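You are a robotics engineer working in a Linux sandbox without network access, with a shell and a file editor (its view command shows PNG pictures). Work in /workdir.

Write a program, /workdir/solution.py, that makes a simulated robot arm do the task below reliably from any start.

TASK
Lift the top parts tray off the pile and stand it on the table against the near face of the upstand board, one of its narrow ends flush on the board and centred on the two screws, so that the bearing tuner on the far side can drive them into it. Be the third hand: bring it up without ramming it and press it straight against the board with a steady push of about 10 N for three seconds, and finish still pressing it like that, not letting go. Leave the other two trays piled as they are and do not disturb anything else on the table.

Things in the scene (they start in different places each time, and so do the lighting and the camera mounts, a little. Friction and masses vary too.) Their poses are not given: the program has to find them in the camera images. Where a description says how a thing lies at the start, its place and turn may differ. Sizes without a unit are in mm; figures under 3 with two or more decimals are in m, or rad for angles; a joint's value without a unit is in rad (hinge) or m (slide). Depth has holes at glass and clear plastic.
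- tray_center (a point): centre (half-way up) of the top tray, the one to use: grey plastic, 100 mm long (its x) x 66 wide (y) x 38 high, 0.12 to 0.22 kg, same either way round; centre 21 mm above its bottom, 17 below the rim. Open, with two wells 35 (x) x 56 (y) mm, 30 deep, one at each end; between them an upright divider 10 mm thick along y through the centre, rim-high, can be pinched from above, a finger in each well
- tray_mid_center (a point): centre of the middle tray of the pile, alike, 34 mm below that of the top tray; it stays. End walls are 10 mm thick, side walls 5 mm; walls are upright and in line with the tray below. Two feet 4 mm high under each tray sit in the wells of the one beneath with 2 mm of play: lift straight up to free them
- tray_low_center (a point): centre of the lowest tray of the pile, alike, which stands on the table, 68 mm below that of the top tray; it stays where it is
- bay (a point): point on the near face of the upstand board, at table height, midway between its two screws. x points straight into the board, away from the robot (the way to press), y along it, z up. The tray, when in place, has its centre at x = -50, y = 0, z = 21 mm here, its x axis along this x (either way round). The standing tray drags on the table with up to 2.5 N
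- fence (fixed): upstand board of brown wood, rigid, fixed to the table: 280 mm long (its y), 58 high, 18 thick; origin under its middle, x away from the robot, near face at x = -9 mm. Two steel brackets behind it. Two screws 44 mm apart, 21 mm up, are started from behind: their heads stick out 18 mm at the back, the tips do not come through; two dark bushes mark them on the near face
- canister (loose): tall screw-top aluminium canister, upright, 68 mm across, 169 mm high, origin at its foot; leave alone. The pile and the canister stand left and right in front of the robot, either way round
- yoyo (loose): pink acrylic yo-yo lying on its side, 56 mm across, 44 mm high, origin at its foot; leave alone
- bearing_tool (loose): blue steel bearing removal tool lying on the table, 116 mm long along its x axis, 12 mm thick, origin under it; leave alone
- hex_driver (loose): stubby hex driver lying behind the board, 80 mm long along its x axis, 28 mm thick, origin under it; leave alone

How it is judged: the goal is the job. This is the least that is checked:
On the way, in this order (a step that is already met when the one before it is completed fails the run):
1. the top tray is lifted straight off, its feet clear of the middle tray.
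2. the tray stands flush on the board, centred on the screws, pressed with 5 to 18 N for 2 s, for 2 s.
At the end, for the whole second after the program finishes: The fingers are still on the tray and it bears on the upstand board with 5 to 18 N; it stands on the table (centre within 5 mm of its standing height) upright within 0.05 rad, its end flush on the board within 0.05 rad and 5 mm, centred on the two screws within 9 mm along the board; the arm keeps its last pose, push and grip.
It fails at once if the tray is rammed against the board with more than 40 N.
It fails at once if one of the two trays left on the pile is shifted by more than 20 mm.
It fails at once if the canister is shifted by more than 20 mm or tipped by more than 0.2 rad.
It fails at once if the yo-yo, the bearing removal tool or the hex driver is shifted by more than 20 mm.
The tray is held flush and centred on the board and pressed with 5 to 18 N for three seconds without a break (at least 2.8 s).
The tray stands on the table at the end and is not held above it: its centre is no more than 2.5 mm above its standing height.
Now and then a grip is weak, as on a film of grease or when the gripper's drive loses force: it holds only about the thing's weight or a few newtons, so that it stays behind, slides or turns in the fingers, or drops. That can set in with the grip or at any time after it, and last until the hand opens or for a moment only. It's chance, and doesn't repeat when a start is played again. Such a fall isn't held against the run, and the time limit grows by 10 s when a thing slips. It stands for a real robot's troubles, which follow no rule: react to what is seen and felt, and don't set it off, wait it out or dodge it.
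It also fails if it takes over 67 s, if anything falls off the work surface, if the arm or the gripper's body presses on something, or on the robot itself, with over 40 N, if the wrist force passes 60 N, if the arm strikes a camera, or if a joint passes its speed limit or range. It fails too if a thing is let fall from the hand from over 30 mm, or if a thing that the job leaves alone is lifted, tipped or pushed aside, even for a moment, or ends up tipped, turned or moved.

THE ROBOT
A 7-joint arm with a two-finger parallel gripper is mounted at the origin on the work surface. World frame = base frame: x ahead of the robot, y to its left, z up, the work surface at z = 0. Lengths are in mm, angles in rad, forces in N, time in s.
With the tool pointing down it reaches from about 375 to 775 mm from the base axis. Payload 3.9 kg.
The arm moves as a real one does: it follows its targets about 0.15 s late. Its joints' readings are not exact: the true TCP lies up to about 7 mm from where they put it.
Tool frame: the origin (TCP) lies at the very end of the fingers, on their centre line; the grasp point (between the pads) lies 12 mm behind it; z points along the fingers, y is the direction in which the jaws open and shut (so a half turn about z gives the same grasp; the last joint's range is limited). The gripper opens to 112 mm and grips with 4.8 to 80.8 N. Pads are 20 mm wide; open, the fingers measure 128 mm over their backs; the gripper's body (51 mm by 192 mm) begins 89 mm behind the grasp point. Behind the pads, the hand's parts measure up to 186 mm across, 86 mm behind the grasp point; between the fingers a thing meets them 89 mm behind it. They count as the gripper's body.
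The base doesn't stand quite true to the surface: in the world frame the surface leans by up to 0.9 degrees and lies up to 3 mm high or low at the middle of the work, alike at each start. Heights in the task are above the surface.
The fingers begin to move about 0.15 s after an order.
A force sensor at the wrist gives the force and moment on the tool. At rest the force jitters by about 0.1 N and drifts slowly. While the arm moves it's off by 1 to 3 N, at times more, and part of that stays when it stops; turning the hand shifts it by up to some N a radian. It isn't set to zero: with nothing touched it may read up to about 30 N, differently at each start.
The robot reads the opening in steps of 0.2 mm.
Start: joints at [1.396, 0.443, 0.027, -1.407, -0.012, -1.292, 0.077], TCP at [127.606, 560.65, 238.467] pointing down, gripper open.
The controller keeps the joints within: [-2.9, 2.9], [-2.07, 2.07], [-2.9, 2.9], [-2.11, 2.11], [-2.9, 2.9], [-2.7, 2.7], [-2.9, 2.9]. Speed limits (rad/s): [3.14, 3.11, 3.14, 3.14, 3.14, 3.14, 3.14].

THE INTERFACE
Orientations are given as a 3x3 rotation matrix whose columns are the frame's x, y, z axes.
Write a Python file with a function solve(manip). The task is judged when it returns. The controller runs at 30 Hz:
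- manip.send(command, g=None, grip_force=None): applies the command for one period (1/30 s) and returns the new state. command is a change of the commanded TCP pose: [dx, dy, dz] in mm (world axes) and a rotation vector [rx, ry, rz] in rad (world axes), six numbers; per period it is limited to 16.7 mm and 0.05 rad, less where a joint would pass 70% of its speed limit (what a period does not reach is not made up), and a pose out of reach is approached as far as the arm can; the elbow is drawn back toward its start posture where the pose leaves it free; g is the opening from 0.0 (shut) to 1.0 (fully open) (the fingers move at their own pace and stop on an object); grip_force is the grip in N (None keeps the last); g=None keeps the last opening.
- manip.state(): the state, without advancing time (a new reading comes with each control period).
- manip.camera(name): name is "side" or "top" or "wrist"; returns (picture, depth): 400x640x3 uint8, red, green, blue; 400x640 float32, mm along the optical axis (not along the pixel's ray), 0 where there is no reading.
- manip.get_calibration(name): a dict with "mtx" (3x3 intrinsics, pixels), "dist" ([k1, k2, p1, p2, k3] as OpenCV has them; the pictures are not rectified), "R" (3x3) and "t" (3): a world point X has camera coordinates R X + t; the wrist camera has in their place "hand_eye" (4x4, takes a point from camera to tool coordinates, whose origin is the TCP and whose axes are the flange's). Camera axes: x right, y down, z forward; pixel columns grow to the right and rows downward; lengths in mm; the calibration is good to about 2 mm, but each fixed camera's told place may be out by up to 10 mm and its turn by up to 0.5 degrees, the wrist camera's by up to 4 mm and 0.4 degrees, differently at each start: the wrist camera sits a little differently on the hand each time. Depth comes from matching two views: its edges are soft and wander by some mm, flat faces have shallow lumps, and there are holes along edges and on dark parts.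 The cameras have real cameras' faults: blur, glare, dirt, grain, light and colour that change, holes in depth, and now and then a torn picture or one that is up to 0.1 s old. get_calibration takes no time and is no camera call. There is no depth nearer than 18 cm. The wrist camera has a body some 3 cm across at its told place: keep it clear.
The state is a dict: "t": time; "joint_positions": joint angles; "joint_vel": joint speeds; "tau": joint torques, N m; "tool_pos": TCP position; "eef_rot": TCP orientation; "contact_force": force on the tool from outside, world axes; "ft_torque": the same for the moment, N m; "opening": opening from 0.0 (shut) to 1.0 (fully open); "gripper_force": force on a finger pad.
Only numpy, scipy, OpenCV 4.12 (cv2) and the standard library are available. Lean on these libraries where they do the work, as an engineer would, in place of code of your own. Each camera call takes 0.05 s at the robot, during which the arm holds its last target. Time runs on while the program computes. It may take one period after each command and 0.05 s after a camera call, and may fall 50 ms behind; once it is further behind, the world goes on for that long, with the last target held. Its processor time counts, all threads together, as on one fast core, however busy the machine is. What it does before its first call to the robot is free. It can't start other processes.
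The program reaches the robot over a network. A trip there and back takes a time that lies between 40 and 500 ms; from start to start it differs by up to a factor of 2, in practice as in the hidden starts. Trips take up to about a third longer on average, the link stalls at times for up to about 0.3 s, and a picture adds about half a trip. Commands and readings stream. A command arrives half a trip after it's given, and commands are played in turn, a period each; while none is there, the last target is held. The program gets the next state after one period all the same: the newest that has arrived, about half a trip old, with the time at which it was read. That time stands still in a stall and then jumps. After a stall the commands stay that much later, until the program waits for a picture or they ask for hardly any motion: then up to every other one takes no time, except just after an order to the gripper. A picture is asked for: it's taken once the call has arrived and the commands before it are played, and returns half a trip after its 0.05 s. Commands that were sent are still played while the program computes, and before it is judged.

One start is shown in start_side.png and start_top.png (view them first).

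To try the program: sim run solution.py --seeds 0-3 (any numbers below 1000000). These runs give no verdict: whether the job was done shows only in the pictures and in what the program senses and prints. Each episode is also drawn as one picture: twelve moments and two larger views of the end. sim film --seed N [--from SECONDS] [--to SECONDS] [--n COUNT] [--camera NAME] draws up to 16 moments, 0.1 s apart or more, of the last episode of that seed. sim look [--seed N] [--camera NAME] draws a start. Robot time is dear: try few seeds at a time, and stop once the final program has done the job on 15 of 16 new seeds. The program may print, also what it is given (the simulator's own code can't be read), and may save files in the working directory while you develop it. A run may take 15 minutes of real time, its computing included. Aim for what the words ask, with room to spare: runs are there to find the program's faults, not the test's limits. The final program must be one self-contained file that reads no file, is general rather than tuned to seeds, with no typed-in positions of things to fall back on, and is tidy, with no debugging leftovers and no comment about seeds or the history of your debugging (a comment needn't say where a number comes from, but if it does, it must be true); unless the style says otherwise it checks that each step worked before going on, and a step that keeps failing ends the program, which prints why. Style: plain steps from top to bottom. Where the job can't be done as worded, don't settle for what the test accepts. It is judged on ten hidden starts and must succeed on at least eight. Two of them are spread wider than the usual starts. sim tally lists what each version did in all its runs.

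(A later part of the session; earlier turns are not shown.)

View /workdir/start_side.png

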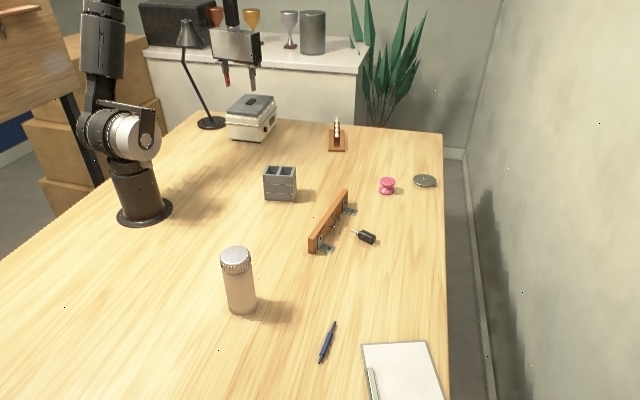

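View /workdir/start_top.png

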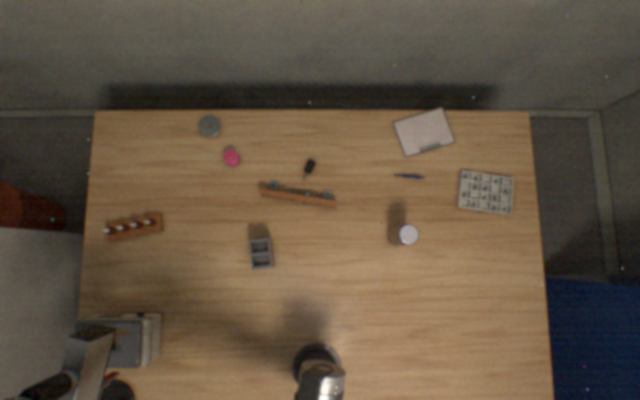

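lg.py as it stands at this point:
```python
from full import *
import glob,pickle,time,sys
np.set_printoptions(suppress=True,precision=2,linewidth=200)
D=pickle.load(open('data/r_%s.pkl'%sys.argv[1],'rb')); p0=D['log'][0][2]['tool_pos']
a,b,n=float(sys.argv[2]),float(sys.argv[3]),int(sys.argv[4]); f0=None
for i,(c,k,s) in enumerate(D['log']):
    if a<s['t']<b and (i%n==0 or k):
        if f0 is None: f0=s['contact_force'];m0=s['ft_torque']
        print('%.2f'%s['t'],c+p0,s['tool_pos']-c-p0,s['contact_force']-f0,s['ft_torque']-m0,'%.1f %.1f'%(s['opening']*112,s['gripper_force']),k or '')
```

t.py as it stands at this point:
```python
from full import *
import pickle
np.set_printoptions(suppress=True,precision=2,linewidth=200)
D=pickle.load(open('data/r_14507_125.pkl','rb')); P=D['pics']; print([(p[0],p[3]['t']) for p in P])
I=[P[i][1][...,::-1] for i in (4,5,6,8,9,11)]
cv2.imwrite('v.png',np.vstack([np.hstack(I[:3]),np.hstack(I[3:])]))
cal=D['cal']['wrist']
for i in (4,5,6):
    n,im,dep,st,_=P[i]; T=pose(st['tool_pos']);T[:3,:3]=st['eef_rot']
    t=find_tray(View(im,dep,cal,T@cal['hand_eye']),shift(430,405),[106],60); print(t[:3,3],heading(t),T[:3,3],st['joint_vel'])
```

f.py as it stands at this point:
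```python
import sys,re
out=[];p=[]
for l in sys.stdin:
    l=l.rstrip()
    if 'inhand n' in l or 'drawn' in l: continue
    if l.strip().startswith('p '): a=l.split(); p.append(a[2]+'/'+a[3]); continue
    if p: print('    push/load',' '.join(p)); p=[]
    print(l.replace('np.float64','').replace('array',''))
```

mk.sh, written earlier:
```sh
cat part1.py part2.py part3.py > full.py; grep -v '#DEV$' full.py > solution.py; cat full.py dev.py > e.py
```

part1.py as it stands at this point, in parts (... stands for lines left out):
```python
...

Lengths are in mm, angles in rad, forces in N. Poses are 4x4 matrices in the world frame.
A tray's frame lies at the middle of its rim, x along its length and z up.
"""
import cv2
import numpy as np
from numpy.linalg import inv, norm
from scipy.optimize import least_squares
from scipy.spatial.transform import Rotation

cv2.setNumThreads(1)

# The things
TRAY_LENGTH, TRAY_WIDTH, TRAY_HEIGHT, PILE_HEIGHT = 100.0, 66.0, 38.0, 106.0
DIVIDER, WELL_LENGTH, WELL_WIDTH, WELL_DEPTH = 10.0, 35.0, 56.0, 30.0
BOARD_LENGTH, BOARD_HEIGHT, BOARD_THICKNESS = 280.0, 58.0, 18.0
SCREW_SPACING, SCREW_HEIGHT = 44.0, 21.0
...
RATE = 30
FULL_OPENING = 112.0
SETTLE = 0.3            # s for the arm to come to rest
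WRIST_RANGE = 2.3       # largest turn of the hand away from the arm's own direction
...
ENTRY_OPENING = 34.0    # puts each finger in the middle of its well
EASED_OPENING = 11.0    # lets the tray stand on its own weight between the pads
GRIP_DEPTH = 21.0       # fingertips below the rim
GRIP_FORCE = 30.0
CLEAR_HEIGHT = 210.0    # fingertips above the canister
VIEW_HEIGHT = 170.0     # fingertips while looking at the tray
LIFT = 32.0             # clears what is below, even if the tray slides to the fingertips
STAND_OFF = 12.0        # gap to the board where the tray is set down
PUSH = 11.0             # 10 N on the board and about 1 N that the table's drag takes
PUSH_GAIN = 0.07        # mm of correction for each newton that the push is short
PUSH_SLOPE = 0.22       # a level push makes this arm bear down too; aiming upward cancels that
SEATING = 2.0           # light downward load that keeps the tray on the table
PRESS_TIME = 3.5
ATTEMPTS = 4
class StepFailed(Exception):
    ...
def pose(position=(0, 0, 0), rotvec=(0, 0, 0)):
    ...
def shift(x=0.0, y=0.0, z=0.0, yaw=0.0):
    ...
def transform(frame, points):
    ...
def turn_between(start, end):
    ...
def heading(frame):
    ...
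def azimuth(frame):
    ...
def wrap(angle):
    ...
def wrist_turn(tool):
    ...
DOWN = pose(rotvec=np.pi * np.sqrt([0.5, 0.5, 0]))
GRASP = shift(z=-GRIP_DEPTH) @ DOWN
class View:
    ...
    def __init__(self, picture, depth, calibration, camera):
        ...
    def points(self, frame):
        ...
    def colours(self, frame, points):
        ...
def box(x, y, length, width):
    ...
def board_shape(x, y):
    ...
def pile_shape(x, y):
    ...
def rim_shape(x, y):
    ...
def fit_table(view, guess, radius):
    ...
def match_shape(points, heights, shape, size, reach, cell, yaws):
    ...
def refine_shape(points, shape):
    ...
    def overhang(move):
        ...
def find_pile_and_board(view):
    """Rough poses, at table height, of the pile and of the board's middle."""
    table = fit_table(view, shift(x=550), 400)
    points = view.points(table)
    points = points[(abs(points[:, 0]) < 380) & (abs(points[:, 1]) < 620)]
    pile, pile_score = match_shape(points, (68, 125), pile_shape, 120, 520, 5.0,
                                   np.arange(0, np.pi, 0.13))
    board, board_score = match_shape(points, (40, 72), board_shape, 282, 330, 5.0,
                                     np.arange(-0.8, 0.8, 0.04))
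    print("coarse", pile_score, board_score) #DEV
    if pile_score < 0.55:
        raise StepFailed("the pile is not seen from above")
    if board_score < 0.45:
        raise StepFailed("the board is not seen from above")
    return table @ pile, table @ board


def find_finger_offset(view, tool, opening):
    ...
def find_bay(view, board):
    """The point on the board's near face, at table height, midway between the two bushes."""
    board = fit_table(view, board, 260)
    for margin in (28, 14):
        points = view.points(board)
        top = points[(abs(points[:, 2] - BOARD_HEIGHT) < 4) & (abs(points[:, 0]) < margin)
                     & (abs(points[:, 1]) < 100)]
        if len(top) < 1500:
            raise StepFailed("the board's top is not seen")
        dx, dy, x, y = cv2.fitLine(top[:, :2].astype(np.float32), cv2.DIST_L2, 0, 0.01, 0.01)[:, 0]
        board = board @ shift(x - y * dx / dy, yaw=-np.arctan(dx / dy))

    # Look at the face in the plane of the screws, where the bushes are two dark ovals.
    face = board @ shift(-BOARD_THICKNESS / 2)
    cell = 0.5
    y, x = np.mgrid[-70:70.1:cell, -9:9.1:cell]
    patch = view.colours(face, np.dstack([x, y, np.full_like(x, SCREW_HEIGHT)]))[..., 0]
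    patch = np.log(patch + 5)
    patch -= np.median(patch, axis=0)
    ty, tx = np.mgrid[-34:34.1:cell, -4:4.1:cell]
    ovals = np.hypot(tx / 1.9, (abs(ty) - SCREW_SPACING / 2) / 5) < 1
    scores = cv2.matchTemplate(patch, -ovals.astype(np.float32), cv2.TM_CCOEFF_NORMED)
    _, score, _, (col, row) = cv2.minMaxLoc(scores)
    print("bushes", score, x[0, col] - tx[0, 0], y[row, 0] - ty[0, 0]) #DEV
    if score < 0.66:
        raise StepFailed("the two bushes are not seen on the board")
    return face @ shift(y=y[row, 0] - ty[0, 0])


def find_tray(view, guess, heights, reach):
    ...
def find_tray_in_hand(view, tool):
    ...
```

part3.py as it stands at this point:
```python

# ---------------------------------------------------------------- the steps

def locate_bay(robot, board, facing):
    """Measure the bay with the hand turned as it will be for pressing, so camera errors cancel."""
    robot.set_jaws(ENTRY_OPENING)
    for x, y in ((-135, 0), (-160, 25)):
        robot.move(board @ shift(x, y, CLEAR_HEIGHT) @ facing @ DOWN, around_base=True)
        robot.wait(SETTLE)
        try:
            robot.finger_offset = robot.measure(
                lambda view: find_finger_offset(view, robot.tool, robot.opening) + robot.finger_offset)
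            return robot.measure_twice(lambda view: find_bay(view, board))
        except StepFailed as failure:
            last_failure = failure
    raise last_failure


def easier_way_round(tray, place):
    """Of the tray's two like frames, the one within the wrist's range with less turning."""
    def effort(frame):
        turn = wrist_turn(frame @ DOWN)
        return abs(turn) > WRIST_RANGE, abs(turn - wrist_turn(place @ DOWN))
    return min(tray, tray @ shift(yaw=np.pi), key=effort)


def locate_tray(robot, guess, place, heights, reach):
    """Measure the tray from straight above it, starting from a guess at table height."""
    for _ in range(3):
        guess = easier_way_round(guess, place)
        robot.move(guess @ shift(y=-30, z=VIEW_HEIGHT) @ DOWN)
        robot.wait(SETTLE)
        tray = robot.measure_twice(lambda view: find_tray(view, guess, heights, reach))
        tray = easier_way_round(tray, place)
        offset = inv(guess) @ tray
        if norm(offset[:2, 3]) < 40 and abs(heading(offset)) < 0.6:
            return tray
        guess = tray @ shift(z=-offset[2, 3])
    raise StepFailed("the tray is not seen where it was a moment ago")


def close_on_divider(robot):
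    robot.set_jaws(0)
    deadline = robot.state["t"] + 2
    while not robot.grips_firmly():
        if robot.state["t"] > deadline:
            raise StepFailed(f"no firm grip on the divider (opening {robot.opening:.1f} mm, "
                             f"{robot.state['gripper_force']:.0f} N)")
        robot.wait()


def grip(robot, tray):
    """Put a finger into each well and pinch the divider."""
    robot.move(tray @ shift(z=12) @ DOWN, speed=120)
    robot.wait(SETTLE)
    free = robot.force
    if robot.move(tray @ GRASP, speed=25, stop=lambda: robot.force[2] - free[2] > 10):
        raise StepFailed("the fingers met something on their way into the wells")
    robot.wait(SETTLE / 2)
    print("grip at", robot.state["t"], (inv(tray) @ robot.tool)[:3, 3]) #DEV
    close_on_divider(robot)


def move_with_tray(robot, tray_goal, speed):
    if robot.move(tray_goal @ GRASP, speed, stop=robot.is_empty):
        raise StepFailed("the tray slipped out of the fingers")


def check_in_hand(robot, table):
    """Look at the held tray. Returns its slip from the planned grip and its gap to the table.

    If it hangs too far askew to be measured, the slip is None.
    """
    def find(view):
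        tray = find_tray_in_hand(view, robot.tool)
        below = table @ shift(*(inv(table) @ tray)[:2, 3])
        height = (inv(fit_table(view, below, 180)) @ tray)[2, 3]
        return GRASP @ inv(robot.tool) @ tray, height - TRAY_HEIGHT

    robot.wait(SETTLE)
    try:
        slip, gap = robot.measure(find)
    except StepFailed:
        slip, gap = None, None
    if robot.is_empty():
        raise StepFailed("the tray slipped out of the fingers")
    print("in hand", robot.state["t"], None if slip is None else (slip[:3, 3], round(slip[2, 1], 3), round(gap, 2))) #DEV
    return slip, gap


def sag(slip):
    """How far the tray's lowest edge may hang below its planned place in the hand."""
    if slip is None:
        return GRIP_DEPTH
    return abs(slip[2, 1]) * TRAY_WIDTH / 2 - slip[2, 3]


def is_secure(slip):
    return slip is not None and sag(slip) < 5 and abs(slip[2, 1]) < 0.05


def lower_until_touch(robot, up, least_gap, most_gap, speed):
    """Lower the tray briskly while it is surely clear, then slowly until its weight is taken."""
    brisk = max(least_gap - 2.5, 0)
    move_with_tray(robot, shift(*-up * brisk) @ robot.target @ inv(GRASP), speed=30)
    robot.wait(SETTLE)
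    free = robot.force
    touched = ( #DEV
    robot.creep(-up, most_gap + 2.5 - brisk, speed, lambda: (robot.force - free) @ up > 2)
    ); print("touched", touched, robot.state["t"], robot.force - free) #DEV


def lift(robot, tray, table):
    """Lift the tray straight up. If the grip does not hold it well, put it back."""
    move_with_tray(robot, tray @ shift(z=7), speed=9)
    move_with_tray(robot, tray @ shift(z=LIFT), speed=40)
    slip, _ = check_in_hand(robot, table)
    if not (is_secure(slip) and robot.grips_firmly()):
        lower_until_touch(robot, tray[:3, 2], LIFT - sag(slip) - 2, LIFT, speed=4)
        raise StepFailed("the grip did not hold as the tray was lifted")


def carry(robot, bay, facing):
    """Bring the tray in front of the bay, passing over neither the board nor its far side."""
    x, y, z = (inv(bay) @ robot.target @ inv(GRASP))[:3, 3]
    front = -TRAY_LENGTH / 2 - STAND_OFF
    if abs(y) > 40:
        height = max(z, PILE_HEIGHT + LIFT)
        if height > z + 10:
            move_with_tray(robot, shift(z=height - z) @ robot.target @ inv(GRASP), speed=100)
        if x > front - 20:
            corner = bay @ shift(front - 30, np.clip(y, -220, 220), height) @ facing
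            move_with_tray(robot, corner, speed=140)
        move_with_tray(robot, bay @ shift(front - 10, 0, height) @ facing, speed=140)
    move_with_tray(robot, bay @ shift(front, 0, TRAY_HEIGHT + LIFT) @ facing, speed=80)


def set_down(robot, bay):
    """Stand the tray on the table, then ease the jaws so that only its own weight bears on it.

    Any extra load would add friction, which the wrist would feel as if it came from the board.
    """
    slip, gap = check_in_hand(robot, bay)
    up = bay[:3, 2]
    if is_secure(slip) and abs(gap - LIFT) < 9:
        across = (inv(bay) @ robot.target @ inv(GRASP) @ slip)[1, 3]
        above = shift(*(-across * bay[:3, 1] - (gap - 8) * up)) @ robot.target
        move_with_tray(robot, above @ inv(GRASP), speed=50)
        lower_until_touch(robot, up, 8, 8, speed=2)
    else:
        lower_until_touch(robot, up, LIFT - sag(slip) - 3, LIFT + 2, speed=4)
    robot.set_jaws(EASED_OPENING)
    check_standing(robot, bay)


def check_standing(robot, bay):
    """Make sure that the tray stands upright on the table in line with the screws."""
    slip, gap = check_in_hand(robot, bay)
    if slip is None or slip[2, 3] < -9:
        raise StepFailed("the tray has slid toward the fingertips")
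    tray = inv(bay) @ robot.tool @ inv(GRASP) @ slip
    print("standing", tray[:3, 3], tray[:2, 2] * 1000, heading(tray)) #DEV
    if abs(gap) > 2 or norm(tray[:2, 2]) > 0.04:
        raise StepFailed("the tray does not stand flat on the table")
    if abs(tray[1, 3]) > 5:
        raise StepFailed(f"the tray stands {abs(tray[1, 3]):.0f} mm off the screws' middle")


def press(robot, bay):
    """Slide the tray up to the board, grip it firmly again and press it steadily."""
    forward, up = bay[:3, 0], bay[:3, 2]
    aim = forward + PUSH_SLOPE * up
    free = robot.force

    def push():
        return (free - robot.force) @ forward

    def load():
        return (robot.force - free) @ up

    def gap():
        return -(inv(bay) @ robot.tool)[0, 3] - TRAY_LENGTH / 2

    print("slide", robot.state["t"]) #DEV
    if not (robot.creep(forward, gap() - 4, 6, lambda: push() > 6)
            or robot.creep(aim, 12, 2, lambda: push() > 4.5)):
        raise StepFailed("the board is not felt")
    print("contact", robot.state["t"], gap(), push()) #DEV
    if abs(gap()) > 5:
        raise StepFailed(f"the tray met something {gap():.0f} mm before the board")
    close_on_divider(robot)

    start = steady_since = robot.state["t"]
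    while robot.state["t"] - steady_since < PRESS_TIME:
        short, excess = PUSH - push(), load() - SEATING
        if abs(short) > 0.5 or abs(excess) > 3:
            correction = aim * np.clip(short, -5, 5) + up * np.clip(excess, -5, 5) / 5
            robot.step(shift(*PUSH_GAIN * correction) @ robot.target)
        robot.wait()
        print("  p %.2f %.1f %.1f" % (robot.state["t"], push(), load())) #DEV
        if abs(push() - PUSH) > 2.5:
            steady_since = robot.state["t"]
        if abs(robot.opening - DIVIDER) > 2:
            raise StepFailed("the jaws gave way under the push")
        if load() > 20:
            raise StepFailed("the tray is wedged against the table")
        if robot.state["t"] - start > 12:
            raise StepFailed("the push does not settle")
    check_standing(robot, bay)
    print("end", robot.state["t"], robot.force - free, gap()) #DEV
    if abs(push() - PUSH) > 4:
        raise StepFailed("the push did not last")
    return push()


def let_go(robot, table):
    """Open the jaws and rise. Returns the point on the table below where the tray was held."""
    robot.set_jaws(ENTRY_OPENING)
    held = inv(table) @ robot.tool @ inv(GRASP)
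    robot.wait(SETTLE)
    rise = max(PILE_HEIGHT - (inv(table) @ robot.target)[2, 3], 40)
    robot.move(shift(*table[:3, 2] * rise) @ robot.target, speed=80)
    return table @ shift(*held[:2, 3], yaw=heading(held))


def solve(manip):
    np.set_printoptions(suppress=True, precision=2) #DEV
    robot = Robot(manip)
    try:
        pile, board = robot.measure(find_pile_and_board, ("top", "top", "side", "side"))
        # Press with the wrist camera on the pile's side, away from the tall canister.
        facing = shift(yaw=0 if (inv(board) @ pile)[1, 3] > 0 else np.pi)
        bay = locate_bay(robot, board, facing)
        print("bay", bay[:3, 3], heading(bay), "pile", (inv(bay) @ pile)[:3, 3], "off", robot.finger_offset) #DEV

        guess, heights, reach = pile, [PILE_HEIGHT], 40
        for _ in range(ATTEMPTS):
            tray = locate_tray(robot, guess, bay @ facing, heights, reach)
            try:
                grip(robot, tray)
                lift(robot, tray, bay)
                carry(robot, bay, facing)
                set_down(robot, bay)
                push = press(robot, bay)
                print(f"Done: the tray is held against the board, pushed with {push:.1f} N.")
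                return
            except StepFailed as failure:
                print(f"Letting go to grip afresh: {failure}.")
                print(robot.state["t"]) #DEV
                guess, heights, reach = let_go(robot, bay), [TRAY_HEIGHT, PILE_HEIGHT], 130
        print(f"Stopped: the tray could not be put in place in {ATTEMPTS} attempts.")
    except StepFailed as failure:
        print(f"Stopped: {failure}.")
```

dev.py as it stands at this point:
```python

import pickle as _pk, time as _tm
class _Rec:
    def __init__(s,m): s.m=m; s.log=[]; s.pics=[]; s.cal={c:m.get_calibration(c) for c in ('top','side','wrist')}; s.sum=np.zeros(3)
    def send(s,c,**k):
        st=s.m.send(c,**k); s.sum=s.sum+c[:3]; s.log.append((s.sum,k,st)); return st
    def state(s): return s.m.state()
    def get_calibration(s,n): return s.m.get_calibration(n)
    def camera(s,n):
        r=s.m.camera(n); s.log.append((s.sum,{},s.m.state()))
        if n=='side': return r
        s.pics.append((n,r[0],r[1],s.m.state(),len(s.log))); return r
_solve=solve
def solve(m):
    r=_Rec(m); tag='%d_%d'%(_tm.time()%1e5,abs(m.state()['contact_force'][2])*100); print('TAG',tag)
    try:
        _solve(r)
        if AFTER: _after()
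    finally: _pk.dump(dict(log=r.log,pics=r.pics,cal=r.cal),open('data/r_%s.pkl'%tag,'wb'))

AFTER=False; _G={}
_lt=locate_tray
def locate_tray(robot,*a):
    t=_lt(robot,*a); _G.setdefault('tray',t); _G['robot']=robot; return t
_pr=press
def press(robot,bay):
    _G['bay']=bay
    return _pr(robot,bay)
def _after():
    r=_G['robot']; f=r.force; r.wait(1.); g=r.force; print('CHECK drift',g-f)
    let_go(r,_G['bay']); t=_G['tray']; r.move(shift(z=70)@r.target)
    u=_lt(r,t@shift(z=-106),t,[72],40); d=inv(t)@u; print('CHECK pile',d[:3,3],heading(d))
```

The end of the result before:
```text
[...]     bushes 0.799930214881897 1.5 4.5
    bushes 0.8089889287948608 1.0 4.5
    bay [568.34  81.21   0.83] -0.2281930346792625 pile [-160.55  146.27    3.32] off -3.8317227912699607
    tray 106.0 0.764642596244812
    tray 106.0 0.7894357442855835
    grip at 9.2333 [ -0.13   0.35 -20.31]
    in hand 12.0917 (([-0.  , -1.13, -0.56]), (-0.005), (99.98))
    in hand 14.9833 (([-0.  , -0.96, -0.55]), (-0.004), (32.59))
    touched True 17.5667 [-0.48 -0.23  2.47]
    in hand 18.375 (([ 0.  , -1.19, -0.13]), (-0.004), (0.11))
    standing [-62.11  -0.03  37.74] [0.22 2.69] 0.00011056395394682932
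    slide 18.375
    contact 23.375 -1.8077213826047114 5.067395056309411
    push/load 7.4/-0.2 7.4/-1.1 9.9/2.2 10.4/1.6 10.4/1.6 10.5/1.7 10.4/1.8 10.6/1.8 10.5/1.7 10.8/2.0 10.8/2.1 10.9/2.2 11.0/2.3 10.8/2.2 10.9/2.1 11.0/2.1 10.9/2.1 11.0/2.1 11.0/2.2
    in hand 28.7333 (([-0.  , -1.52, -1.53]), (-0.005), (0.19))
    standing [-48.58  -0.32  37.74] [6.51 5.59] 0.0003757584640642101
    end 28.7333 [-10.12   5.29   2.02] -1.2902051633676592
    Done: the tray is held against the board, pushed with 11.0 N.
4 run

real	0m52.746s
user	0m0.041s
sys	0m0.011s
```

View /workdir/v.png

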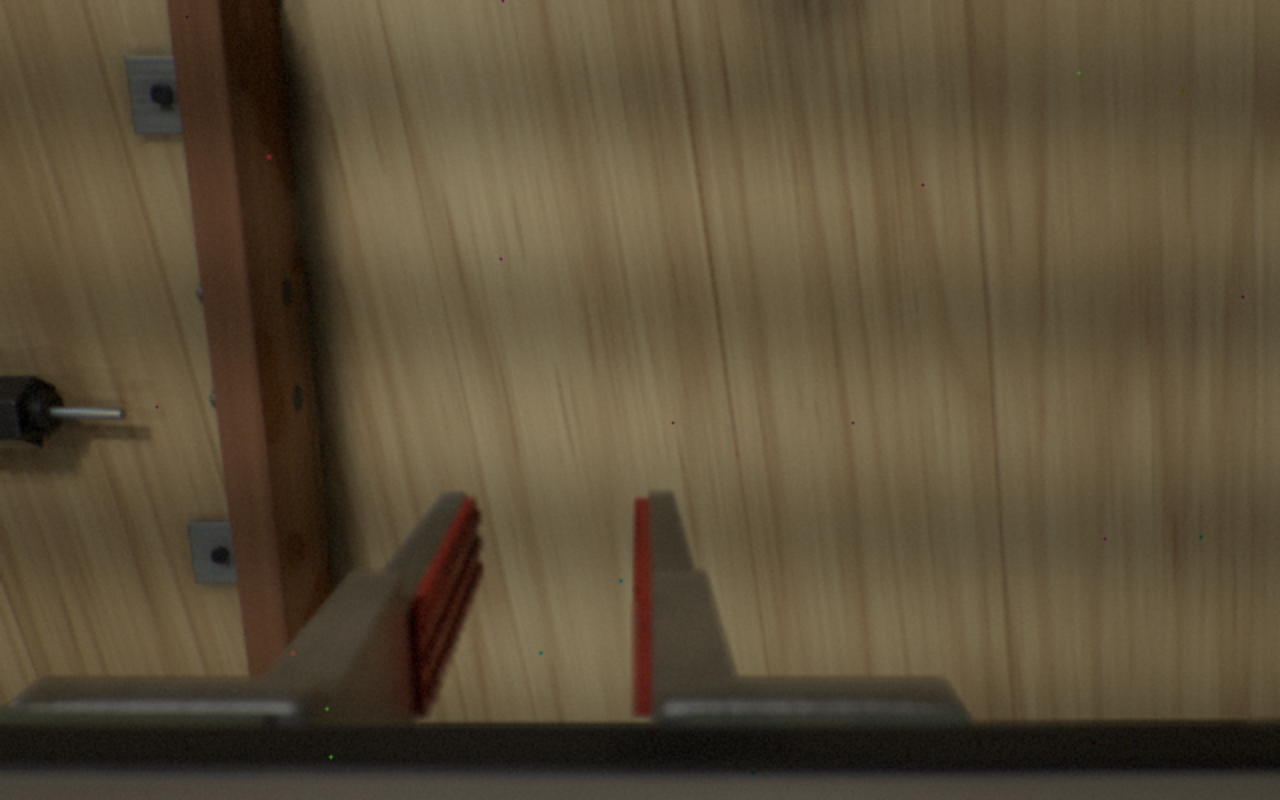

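```bash
cd /workdir; python3 lg.py 14717_385 17 18.4 3 | cut -c1-100; cat > t.py <<'E'
from full import *
import full,pickle,glob,io,contextlib
from scipy.ndimage import gaussian_filter, median_filter
np.set_printoptions(suppress=True,precision=2,linewidth=200)
for f in sorted(glob.glob('data/r_*')):
    D=pickle.load(open(f,'rb')); P=D['pics']; cal=D['cal']['wrist']; k=D['cal']['top']
    if '1401' in f: continue
    E=np.eye(4);E[:3,:3]=k['R'];E[:3,3]=k['t']
    with contextlib.redirect_stdout(io.StringIO()):
        pile,board=find_pile_and_board(View(P[0][1],P[0][2],k,inv(E)))
        n,im,dep,st,_=P[2]; T=pose(st['tool_pos']);T[:3,:3]=st['eef_rot']; v=View(im,dep,cal,T@cal['hand_eye'])
        bay=find_bay(v,board)
    cell=.5; y,x=np.mgrid[-70:70.1:cell,-9:9.1:cell]
    c=np.log(v.colours(bay,np.dstack([x,y,np.full_like(x,21)]))+5)
    ty,tx=np.mgrid[-34:34.1:cell,-4:4.1:cell]; ov=np.hypot(tx/1.9,(abs(ty)-22)/5)<1
    s=f[7:]
    for w in (0,.5,.8):
      for hp in (0,1):
        p=(c[...,0]-w*c[...,1]).astype(np.float32)
        p=p-(median_filter(p,(61,1)) if hp else np.median(p,axis=0))
        if hp: p=cv2.GaussianBlur(p,(0,0),1)
        sc=cv2.matchTemplate(p,-ov.astype(np.float32),cv2.TM_CCOEFF_NORMED).max(1); i=sc.argmax(); o=sc.copy(); o[max(i-16,0):i+16]=-1
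        s+='  | %.2f %.2f %4.1f'%(sc[i],o.max(),y[i,0]+34)
    print(s)
E
python3 t.py
```

```text
17.09 [507.94  96.16  17.43] [-0.42  0.2   0.87] [0. 0. 0.] [0. 0. 0.] 9.8 30.0 
17.20 [507.94  96.16  17.23] [-0.5   0.17  0.84] [-0.02  0.1  -0.06] [ 0.01 -0.01  0.01] 9.8 30.0 
17.29 [507.95  96.16  17.03] [-0.58  0.14  0.84] [-0.15 -0.03 -0.06] [-0.01  0.   -0.01] 9.8 30.0 
17.39 [507.95  96.16  16.83] [-0.65  0.12  0.81] [-0.31 -0.48 -0.17] [-0.   -0.02 -0.  ] 9.8 30.0 
17.49 [507.95  96.16  16.63] [-0.73  0.1   0.78] [-0.12 -0.33  0.06] [-0.   -0.    0.02] 9.8 30.0 
17.60 [507.95  96.16  16.49] [-0.8   0.1   0.81] [-1.01 -0.06  3.7 ] [0.06 0.05 0.01] 9.8 30.0 {'g':
18.18 [507.95  96.16  16.49] [-0.32  0.17  0.33] [-0.25 -0.25  1.16] [-0.01  0.04  0.02] 11.0 0.2 
14343129.pkl  | 0.89 0.05  0.0  | 0.88 0.04  0.0  | 0.88 0.05  0.0  | 0.88 0.04  0.0  | 0.84 0.10  0.0  | 0.87 0.06  0.5
14343130.pkl  | 0.85 0.25  0.0  | 0.86 0.21  0.0  | 0.84 0.21  0.0  | 0.85 0.24  0.0  | 0.81 0.24  0.0  | 0.82 0.25  0.0
14343131.pkl  | 0.88 0.09  0.0  | 0.88 0.06  0.0  | 0.88 0.07  0.0  | 0.88 0.05  0.0  | 0.86 0.08  0.5  | 0.87 0.07  0.5
14507_125.pkl  | 0.86 0.20  0.0  | 0.88 0.21  0.0  | 0.83 0.15  0.0  | 0.85 0.17  0.0  | 0.68 0.10  0.0  | 0.74 0.12  0.0
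14507_197.pkl  | 0.87 0.14  0.0  | 0.88 0.15  0.0  | 0.86 0.15  0.0  | 0.88 0.10  0.0  | 0.79 0.22  0.0  | 0.83 0.18  0.0
14507_725.pkl  | 0.88 0.19  0.0  | 0.90 0.21  0.0  | 0.87 0.14  0.0  | 0.90 0.14  0.0  | 0.83 0.15 -0.5  | 0.87 0.16 -0.5
14507_87.pkl  | 0.82 0.13  0.0  | 0.85 0.19  0.5  | 0.83 0.12  0.5  | 0.86 0.21  0.5  | 0.81 0.15  1.0  | 0.83 0.24  1.0
14574_515.pkl  | 0.86 0.24  0.0  | 0.88 0.27  0.0  | 0.84 0.21  0.0  | 0.87 0.28  0.0  | 0.74 0.25  0.0  | 0.81 0.30  0.0
14575_284.pkl  | 0.69 0.07  0.0  | 0.85 0.17  0.0  | 0.77 0.07  0.5  | 0.85 0.14  0.5  | 0.78 0.14  0.5  | 0.82 0.14  0.5
14575_626.pkl  | 0.86 0.16  0.0  | 0.88 0.18  0.0  | 0.87 0.22  0.0  | 0.88 0.21  0.0  | 0.84 0.23  0.0  | 0.87 0.26  0.0
14575_864.pkl  | 0.88 0.03  0.0  | 0.88 0.03  0.0  | 0.87 0.10  0.0  | 0.87 0.02  0.0  | 0.83 0.17  0.0  | 0.85 0.03  0.0
14603_549.pkl  | 0.86 0.10  0.0  | 0.86 0.10  0.5  | 0.85 0.08  0.0  | 0.85 0.11  0.0  | 0.80 0.18  0.0  | 0.82 0.19  0.0
14716_515.pkl  | 0.87 0.25  0.0  | 0.88 0.32  0.5  | 0.84 0.19  0.5  | 0.87 0.26  0.5  | 0.74 0.21  0.5  | 0.81 0.25  0.5
14716_725.pkl  | 0.88 0.16  0.0  | 0.90 0.14  0.0  | 0.87 0.14  0.0  | 0.89 0.11  0.0  | 0.83 0.13  0.0  | 0.87 0.13  0.0
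14717_231.pkl  | 0.79 0.24  0.0  | 0.86 0.28  0.0  | 0.73 0.14  0.0  | 0.78 0.12  0.0  | 0.53 0.21 -0.5  | 0.56 0.20 -0.5
14717_385.pkl  | 0.80 0.12  0.0  | 0.84 0.11  0.0  | 0.79 0.13  0.0  | 0.82 0.14  0.0  | 0.71 0.11  0.0  | 0.74 0.12  0.0
```

```bash
cd /workdir; python3 - <<'E'
def sub(s,a,b,n=1):
    assert s.count(a)==n,(a,s.count(a)); return s.replace(a,b)
def between(s,a,b,new):
    i=s.index(a); j=s.index(b,i); return s[:i]+new+s[j:]
s=open('part1.py').read()
s=sub(s,"from scipy.optimize","from scipy.ndimage import median_filter\nfrom scipy.optimize")
s=sub(s,"    patch -= np.median(patch, axis=0)\n","    patch = cv2.GaussianBlur(patch - median_filter(patch, (61, 1)), (0, 0), 1)   # without shading\n")
s=sub(s,"score < 0.66","score < 0.55")
s=sub(s,"LIFT = ","SEARCH_HEIGHT = 290.0   # fingertips while searching for it over a wider area\nLIFT = ")
open('part1.py','w').write(s)
s=open('part3.py').read()
s=sub(s,'''robot.finger_offset = robot.measure(
                lambda view: find_finger_offset(view, robot.tool, robot.opening) + robot.finger_offset)''','''robot.finger_offset += robot.measure(
                lambda view: find_finger_offset(view, robot.tool, robot.opening))''')
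s=between(s,"def locate_tray","def close_on",'''def locate_tray(robot, guess, place, rim_heights):
    """Measure the tray from close above it, starting from a guess at table height."""
    searching = False
    for _ in range(4):
        guess = easier_way_round(guess, place)
        height, reach = (SEARCH_HEIGHT, 200) if searching else (VIEW_HEIGHT, 100)
        robot.move(guess @ shift(y=-30, z=height) @ DOWN)
        robot.wait(SETTLE)
        try:
            tray = robot.measure_twice(lambda view: find_tray(view, guess, rim_heights, reach))
        except StepFailed:
            if searching:
                raise
            searching = True
            continue
        tray = easier_way_round(tray, place)
        offset = inv(guess) @ tray
        if not searching and norm(offset[:2, 3]) < 40 and abs(heading(offset)) < 0.6:
            return tray
        guess, searching = tray @ shift(z=-offset[2, 3]), False
    raise StepFailed("the tray cannot be measured from close above")


''')
s=sub(s,"@ up > 2)","@ up > 1.2)")
s=between(s,"def carry","def set_down",'''def carry(robot, bay, facing):
    """Bring the tray in front of the bay, above the pile's height and around the board's end."""
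    tray = robot.target @ inv(GRASP)
    x, y, z = (inv(bay) @ tray)[:3, 3]
    front = -TRAY_LENGTH / 2 - STAND_OFF
    lined_up = np.hypot(x - front, y) < 20 and abs(heading(inv(bay @ facing) @ tray)) < 0.1
    if not lined_up:
        height = PILE_HEIGHT + LIFT
        if z < height - 15:
            move_with_tray(robot, tray @ shift(z=height - z), speed=100)
        if x > front - 20 and abs(y) > TRAY_WIDTH:
            corner = bay @ shift(front - 30, np.clip(y, -220, 220), height) @ facing
            move_with_tray(robot, corner, speed=140)
        move_with_tray(robot, bay @ shift(front - 10, 0, height) @ facing, speed=140)
    move_with_tray(robot, bay @ shift(front, 0, TRAY_HEIGHT + LIFT) @ facing, speed=80)


''')
s=sub(s,"guess, heights, reach = pile, [PILE_HEIGHT], 40","guess, rim_heights = pile, [PILE_HEIGHT]")
s=sub(s,"bay @ facing, heights, reach)","bay @ facing, rim_heights)")
s=sub(s,"guess, heights, reach = let_go(robot, bay), [TRAY_HEIGHT, PILE_HEIGHT], 130","guess, rim_heights = let_go(robot, bay), [TRAY_HEIGHT, PILE_HEIGHT]")
open('part3.py','w').write(s)
s=open('dev.py').read(); s=sub(s,"[72],40)","[72])"); open('dev.py','w').write(s)
E
cat > drop.py <<'E'

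_ca=carry; _lg=let_go
def carry(robot,bay,facing):
    if 'dropped' not in _G:
        _G['dropped']=1; m=robot.manip; snd=m.send; st={'n':None}; p0=robot.target[:3,3].copy()
        at=[2,8,20,150][int(abs(m.log[0][2]['contact_force'][0])*1000)%4]; print('DROP at',at)
        def send(c,**k):
            if st['n'] is None and norm(robot.target[:2,3]-p0[:2])>at: st['n']=0; k=dict(g=10.6/112)
            elif st['n'] is not None:
                st['n']+=1
                if st['n']==12 and not k: k=dict(g=0.)
            return snd(c,**k)
        m.send=send
    return _ca(robot,bay,facing)
E
sh mk.sh; cat e.py drop.py > e2.py; sim run e2.py --seeds 16-19 | python3 f.py
```

```text
seed 16: ran (50.78 s, 0.54 s of it while the program computed)
  peaks (forces smoothed over 0.04 s; joint_speed as a share of its limit): {'wrist_N': 35.81, 'joint_speed': 0.41}
  printed:
    TAG 14844_536
    coarse 0.8694281578063965 0.8492282629013062
    bushes 0.8246064782142639 1.0 17.0
    bushes 0.7911463379859924 1.0 16.5
    bay [ 631.43 -108.57    1.81] -0.07780166687030977 pile [-120.89  -76.05    0.63] off -0.6561162112274339
    tray 106.0 0.7582401037216187
    tray 106.0 0.7759901285171509
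    grip at 11.125 [ -0.94   0.32 -20.31]
    in hand 13.975 (([-0.  , -1.72, -0.87]), (-0.005), (99.83))
    DROP at 150
    in hand 17.9 None
    touched True 23.8833 [-0.17  0.16  1.41]
    in hand 24.725 (([-0.  ,  8.38, -7.1 ]), (-0.032), (-0.05))
    standing [-61.55  -8.09  37.35] [ -0.86 -30.73] 3.1414800934310754
    Letting go to grip afresh: the tray stands 8 mm off the screws' middle.
    24.725
    tray 38.0 0.8322935104370117
    tray 38.0 0.8185399770736694
    grip at 31.675 [ -0.13  -0.34 -20.29]
    in hand 34.5167 (([ 0.  ,  0.7 , -0.54]), (-0.004), (31.87))
    in hand 35.6583 (([-0.  ,  0.65, -0.53]), (-0.005), (32.79))
    touched True 38.5 [-0.74 -0.1   2.07]
    in hand 39.325 (([0.  , 0.62, 0.11]), (-0.004), (-0.1))
    standing [-61.58   0.38  37.36] [-0.64 -2.84] 3.1414887939572544
    slide 39.325
    contact 43.825 -0.15218284704474172 4.531945884265811
    push/load 7.5/-0.1 8.0/-1.0 9.5/1.7 9.7/2.3 9.9/2.2 9.9/2.0 10.2/2.1 10.2/1.9 10.5/2.1 10.6/2.1 10.5/2.1 10.5/2.1 10.6/2.1 10.6/2.3 10.6/2.2 10.7/2.2 10.5/2.3 10.6/2.3
    in hand 49.3583 (([ 0.  , -0.  , -1.13]), (-0.001), (-0.07))
    standing [-50.25   0.93  37.17] [8.64 0.44] 3.141284109958743
    end 49.3583 [-10.62   1.02   2.08] 0.4208718050456355
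    Done: the tray is held against the board, pushed with 10.6 N.
seed 17: ran (22.88 s, 0.92 s of it while the program computed)
  peaks (forces smoothed over 0.04 s; joint_speed as a share of its limit): {'wrist_N': 2.39, 'joint_speed': 0.26}
  printed:
    TAG 14844_386
    coarse 0.8373967409133911 0.8522732257843018
    bushes 0.8758984804153442 1.5 2.5
    bushes 0.8852647542953491 1.5 2.5
    bay [600.39 -78.04   2.23] -0.06939720450547601 pile [-268.49  395.37   -0.98] off -0.4266465957197926
    tray 106.0 0.7815442085266113
    tray 106.0 0.769655704498291
    grip at 11.175 [  0.18   0.36 -20.31]
    in hand 14.2 (([ 0.  , -1.28, -0.92]), (-0.002), (99.86))
    DROP at 20
    Letting go to grip afresh: the tray slipped out of the fingers.
    15.5
    tray 38.0 0.3284405767917633
    tray 106.0 0.12288101017475128
    tray 38.0 0.32439425587654114
    tray 106.0 0.12290753424167633
    tray 38.0 0.3269297480583191
    tray 106.0 0.12133188545703888
    tray 38.0 0.3140190839767456
    tray 106.0 0.1335521787405014
    tray 38.0 0.32048845291137695
    tray 106.0 0.13079549372196198
    tray 38.0 0.32297301292419434
    tray 106.0 0.1308509260416031
    Stopped: no upright tray is seen.
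seed 18: ran (21.44 s, 0.87 s of it while the program computed)
  peaks (forces smoothed over 0.04 s; joint_speed as a share of its limit): {'wrist_N': 4.89, 'joint_speed': 0.27}
  printed:
    TAG 14844_61
    coarse 0.7682147026062012 0.8708086013793945
    bushes 0.8868692517280579 1.0 -1.5
    bushes 0.8804020881652832 1.0 -1.5
    bay [532.9  -39.11   2.5 ] -0.2065855227151212 pile [-199.5   376.14  -12.9 ] off 0.580100266246717
    tray 106.0 0.7454714775085449
    tray 106.0 0.7674883604049683
    grip at 10.35 [  0.34   0.1  -20.34]
    in hand 13.2833 (([-0.  , -0.75, -0.83]), (0.0), (99.49))
    DROP at 20
    Letting go to grip afresh: the tray slipped out of the fingers.
    14.45
    tray 38.0 0.3509056568145752
    tray 106.0 0.10847648233175278
    tray 38.0 0.35814327001571655
    tray 106.0 0.10832889378070831
    tray 38.0 0.3512846827507019
    tray 106.0 0.11110106110572815
    tray 38.0 0.40280240774154663
    tray 106.0 0.15140002965927124
    tray 38.0 0.3898892104625702
    tray 106.0 0.14916454255580902
    tray 38.0 0.38988298177719116
    tray 106.0 0.15628452599048615
    Stopped: no upright tray is seen.
seed 19: ran (21.95 s, 0.82 s of it while the program computed)
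  peaks (forces smoothed over 0.04 s; joint_speed as a share of its limit): {'wrist_N': 14.15, 'joint_speed': 0.24}
  printed:
    TAG 14844_957
    coarse 0.8036700487136841 0.8244389295578003
    bushes 0.8488026857376099 1.0 -16.5
    bushes 0.8592390418052673 1.5 -16.5
    bay [559.51 147.49  -2.5 ] -0.22246111886191514 pile [-92.75 253.21  -7.73] off -2.192175903707618
    tray 106.0 0.7688193321228027
    tray 106.0 0.7569323182106018
    grip at 9.9833 [  0.03   0.38 -20.32]
    in hand 12.975 (([-0.  , -1.83, -0.77]), (-0.004), (100.05))
    DROP at 20
    Letting go to grip afresh: the tray slipped out of the fingers.
    14.075
    tray 38.0 0.12665562331676483
    tray 106.0 0.11219377815723419
    tray 38.0 0.12276148051023483
    tray 106.0 0.1019827201962471
    tray 38.0 0.12014400959014893
    tray 106.0 0.10319631546735764
    tray 38.0 0.21239061653614044
    tray 106.0 0.12402558326721191
    tray 38.0 0.21542896330356598
    tray 106.0 0.12298484146595001
    tray 38.0 0.22240647673606873
    tray 106.0 0.12050241231918335
    Stopped: no upright tray is seen.
4 run
```

```bash
cd /workdir; python3 - <<'E'
import pickle,cv2,numpy as np
r=[]
for t in ('14844_386','14844_61','14844_957'):
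    P=pickle.load(open('data/r_%s.pkl'%t,'rb'))['pics']; r.append(np.hstack([P[-4][1],P[-1][1]])[...,::-1])
P=pickle.load(open('data/r_14844_536.pkl','rb'))['pics']; r.append(np.hstack([P[8][1],P[10][1]])[...,::-1])
cv2.imwrite('v.png',np.vstack(r))
E
python3 lg.py 14844_536 14 24.8 6 | cut -c1-120
```

View /workdir/v.png

```text
14.07 [ 512.17 -160.5   116.7 ] [-0.29 -0.35  0.67] [0. 0. 0.] [0. 0. 0.] 9.8 30.0 
14.28 [ 514.7  -157.3   116.75] [-2.72 -4.46  0.98] [-0.08  0.69 -0.22] [ 0.05  0.   -0.01] 9.8 30.0 
14.47 [ 519.49 -151.28  116.84] [ -5.67 -10.94   3.51] [-0.38  0.48 -0.05] [ 0.02  0.03 -0.02] 9.8 30.0 
14.67 [ 525.98 -143.09  116.96] [ -7.35 -13.9    5.54] [-0.44  0.65  0.24] [ 0.05  0.03 -0.03] 9.8 30.0 
14.87 [ 533.46 -133.66  117.1 ] [ -8.78 -15.62   5.47] [-0.25  1.29  0.52] [ 0.11  0.03 -0.07] 9.8 30.0 
15.07 [ 541.08 -124.05  117.25] [ -9.11 -16.02   5.46] [-0.4   1.64  0.9 ] [ 0.16  0.06 -0.1 ] 9.8 30.0 
15.27 [ 547.99 -115.34  117.38] [ -8.37 -15.04   5.45] [0.38 2.63 0.31] [ 0.22  0.03 -0.13] 9.8 30.0 
15.47 [ 553.41 -108.51  117.48] [ -6.35 -12.47   5.46] [1.01 1.65 0.44] [ 0.27 -0.01 -0.14] 9.8 30.0 
15.67 [ 556.74 -104.31  117.55] [-4.08 -9.61  5.46] [1.47 2.74 0.66] [ 0.31 -0.05 -0.18] 9.8 30.0 
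15.88 [ 557.67 -103.19  117.32] [-0.98 -5.66  5.73] [1.78 3.14 0.4 ] [ 0.34 -0.06 -0.19] 9.8 30.0 
16.07 [ 559.51 -103.29  106.14] [-1.71 -4.08 16.92] [1.35 2.08 0.71] [ 0.26 -0.07 -0.19] 9.8 30.0 
16.27 [ 563.21 -103.51   83.66] [-1.36  2.02 30.02] [1.94 2.37 0.51] [ 0.32 -0.13 -0.2 ] 9.8 30.0 
16.48 [ 566.9  -103.73   61.17] [-3.59  1.08 28.47] [0.86 3.36 7.04] [ 0.58 -0.25 -0.19] 9.8 30.0 
16.67 [ 568.74 -103.84   49.99] [ 4.06  2.93 22.65] [ 4.91 11.63 30.93] [ 1.91 -0.18 -0.31] 12.6 31.9 
17.69 [ 568.78 -103.84   49.75] [-0.14  0.22  0.01] [1.57 2.8  0.35] [ 0.35 -0.08 -0.21] 9.8 29.9 
18.06 [ 568.85 -103.83   45.28] [-0.23  0.25  4.46] [1.58 2.63 0.35] [ 0.3  -0.09 -0.18] 9.8 29.9 
18.76 [ 568.87 -103.83   44.11] [0.47 0.29 1.63] [ 1.38  2.29 -0.01] [ 0.33 -0.09 -0.2 ] 9.8 29.9 
18.95 [ 568.89 -103.83   43.31] [0.26 0.39 1.68] [1.42 2.9  0.48] [ 0.34 -0.09 -0.2 ] 9.8 29.9 
19.15 [ 568.9  -103.83   42.51] [-0.21  0.36  0.94] [1.36 2.9  0.08] [ 0.33 -0.08 -0.21] 9.8 29.9 
19.35 [ 568.92 -103.83   41.71] [-0.56  0.32  0.09] [1.73 2.8  0.46] [ 0.34 -0.08 -0.2 ] 9.8 29.9 
19.56 [ 568.93 -103.83   40.91] [-0.89  0.33 -0.75] [1.98 2.57 0.15] [ 0.31 -0.1  -0.21] 9.8 29.9 
19.75 [ 568.94 -103.82   40.11] [-0.67  0.35 -0.14] [1.76 2.67 0.22] [ 0.33 -0.09 -0.19] 9.8 29.9 
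19.96 [ 568.96 -103.82   39.31] [-0.04  0.32  1.28] [1.88 2.96 0.36] [ 0.35 -0.1  -0.23] 9.8 29.9 
20.15 [ 568.97 -103.82   38.51] [0.07 0.32 1.62] [1.87 2.76 0.35] [ 0.34 -0.1  -0.22] 9.8 29.9 
20.35 [ 568.98 -103.82   37.71] [0.09 0.32 1.67] [1.66 2.79 0.47] [ 0.34 -0.11 -0.2 ] 9.8 29.9 
20.55 [ 569.   -103.82   36.91] [0.1  0.32 1.69] [2.05 2.45 0.35] [ 0.32 -0.1  -0.2 ] 9.8 29.9 
20.76 [ 569.01 -103.82   36.11] [0.1  0.32 1.66] [1.7  2.68 0.3 ] [ 0.33 -0.1  -0.19] 9.8 29.9 
20.96 [ 569.03 -103.82   35.31] [0.1  0.32 1.66] [1.64 2.52 0.4 ] [ 0.33 -0.08 -0.18] 9.8 29.9 
21.16 [ 569.04 -103.82   34.51] [0.1  0.32 1.66] [1.41 2.8  0.3 ] [ 0.32 -0.07 -0.19] 9.8 29.9 
21.36 [ 569.05 -103.81   33.71] [0.1  0.32 1.66] [1.49 2.67 0.16] [ 0.33 -0.09 -0.2 ] 9.8 29.9 
21.56 [ 569.07 -103.81   32.91] [0.12 0.32 1.7 ] [1.53 2.48 0.15] [ 0.32 -0.09 -0.19] 9.8 29.9 
21.75 [ 569.08 -103.81   32.11] [0.16 0.32 1.83] [1.63 2.67 0.17] [ 0.32 -0.08 -0.19] 9.8 29.9 
21.95 [ 569.1  -103.81   31.32] [0.22 0.32 1.97] [1.27 2.71 0.35] [ 0.34 -0.08 -0.2 ] 9.8 29.9 
22.15 [ 569.11 -103.81   30.52] [0.29 0.31 2.15] [1.48 2.93 0.22] [ 0.34 -0.07 -0.19] 9.8 29.9 
22.36 [ 569.12 -103.81   29.72] [0.39 0.3  2.35] [ 1.35  2.67 -0.1 ] [ 0.32 -0.08 -0.2 ] 9.8 29.9 
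22.55 [ 569.14 -103.81   28.92] [0.5  0.29 2.63] [ 1.24  2.42 -0.18] [ 0.32 -0.09 -0.19] 9.8 29.9 
22.75 [ 569.15 -103.8    28.12] [0.62 0.28 2.92] [1.5  2.79 0.1 ] [ 0.33 -0.08 -0.2 ] 9.8 29.9 
22.95 [ 569.16 -103.8    27.32] [0.76 0.27 3.24] [1.25 2.9  0.07] [ 0.32 -0.07 -0.2 ] 9.8 29.9 
23.15 [ 569.18 -103.8    26.52] [0.77 0.26 3.17] [1.49 3.03 0.27] [ 0.35 -0.08 -0.2 ] 9.8 29.9 
23.34 [ 569.19 -103.8    25.72] [0.22 0.32 2.05] [1.92 2.44 0.  ] [ 0.33 -0.1  -0.2 ] 9.8 29.9 
23.55 [ 569.21 -103.8    24.92] [0.12 0.32 1.74] [1.8  2.55 0.15] [ 0.31 -0.09 -0.2 ] 9.8 29.9 
23.76 [ 569.22 -103.8    24.12] [0.11 0.32 1.67] [1.64 2.67 0.68] [ 0.34 -0.09 -0.19] 9.8 29.9 
23.92 [ 569.23 -103.8    23.58] [0.09 0.29 1.64] [1.37 2.77 2.6 ] [ 0.39 -0.02 -0.19] 9.8 29.9 {'g': 0.09821428571428571
24.14 [ 569.23 -103.8    23.58] [0.1  0.2  1.42] [-0.89  3.29  9.99] [ 0.6   0.31 -0.17] 9.8 29.9 
24.76 [ 569.23 -103.8    23.58] [0.47 0.23 0.61] [1.86 2.82 2.57] [ 0.3  -0.16 -0.21] 11.0 0.2 {'g': 0.30357142857142855
```

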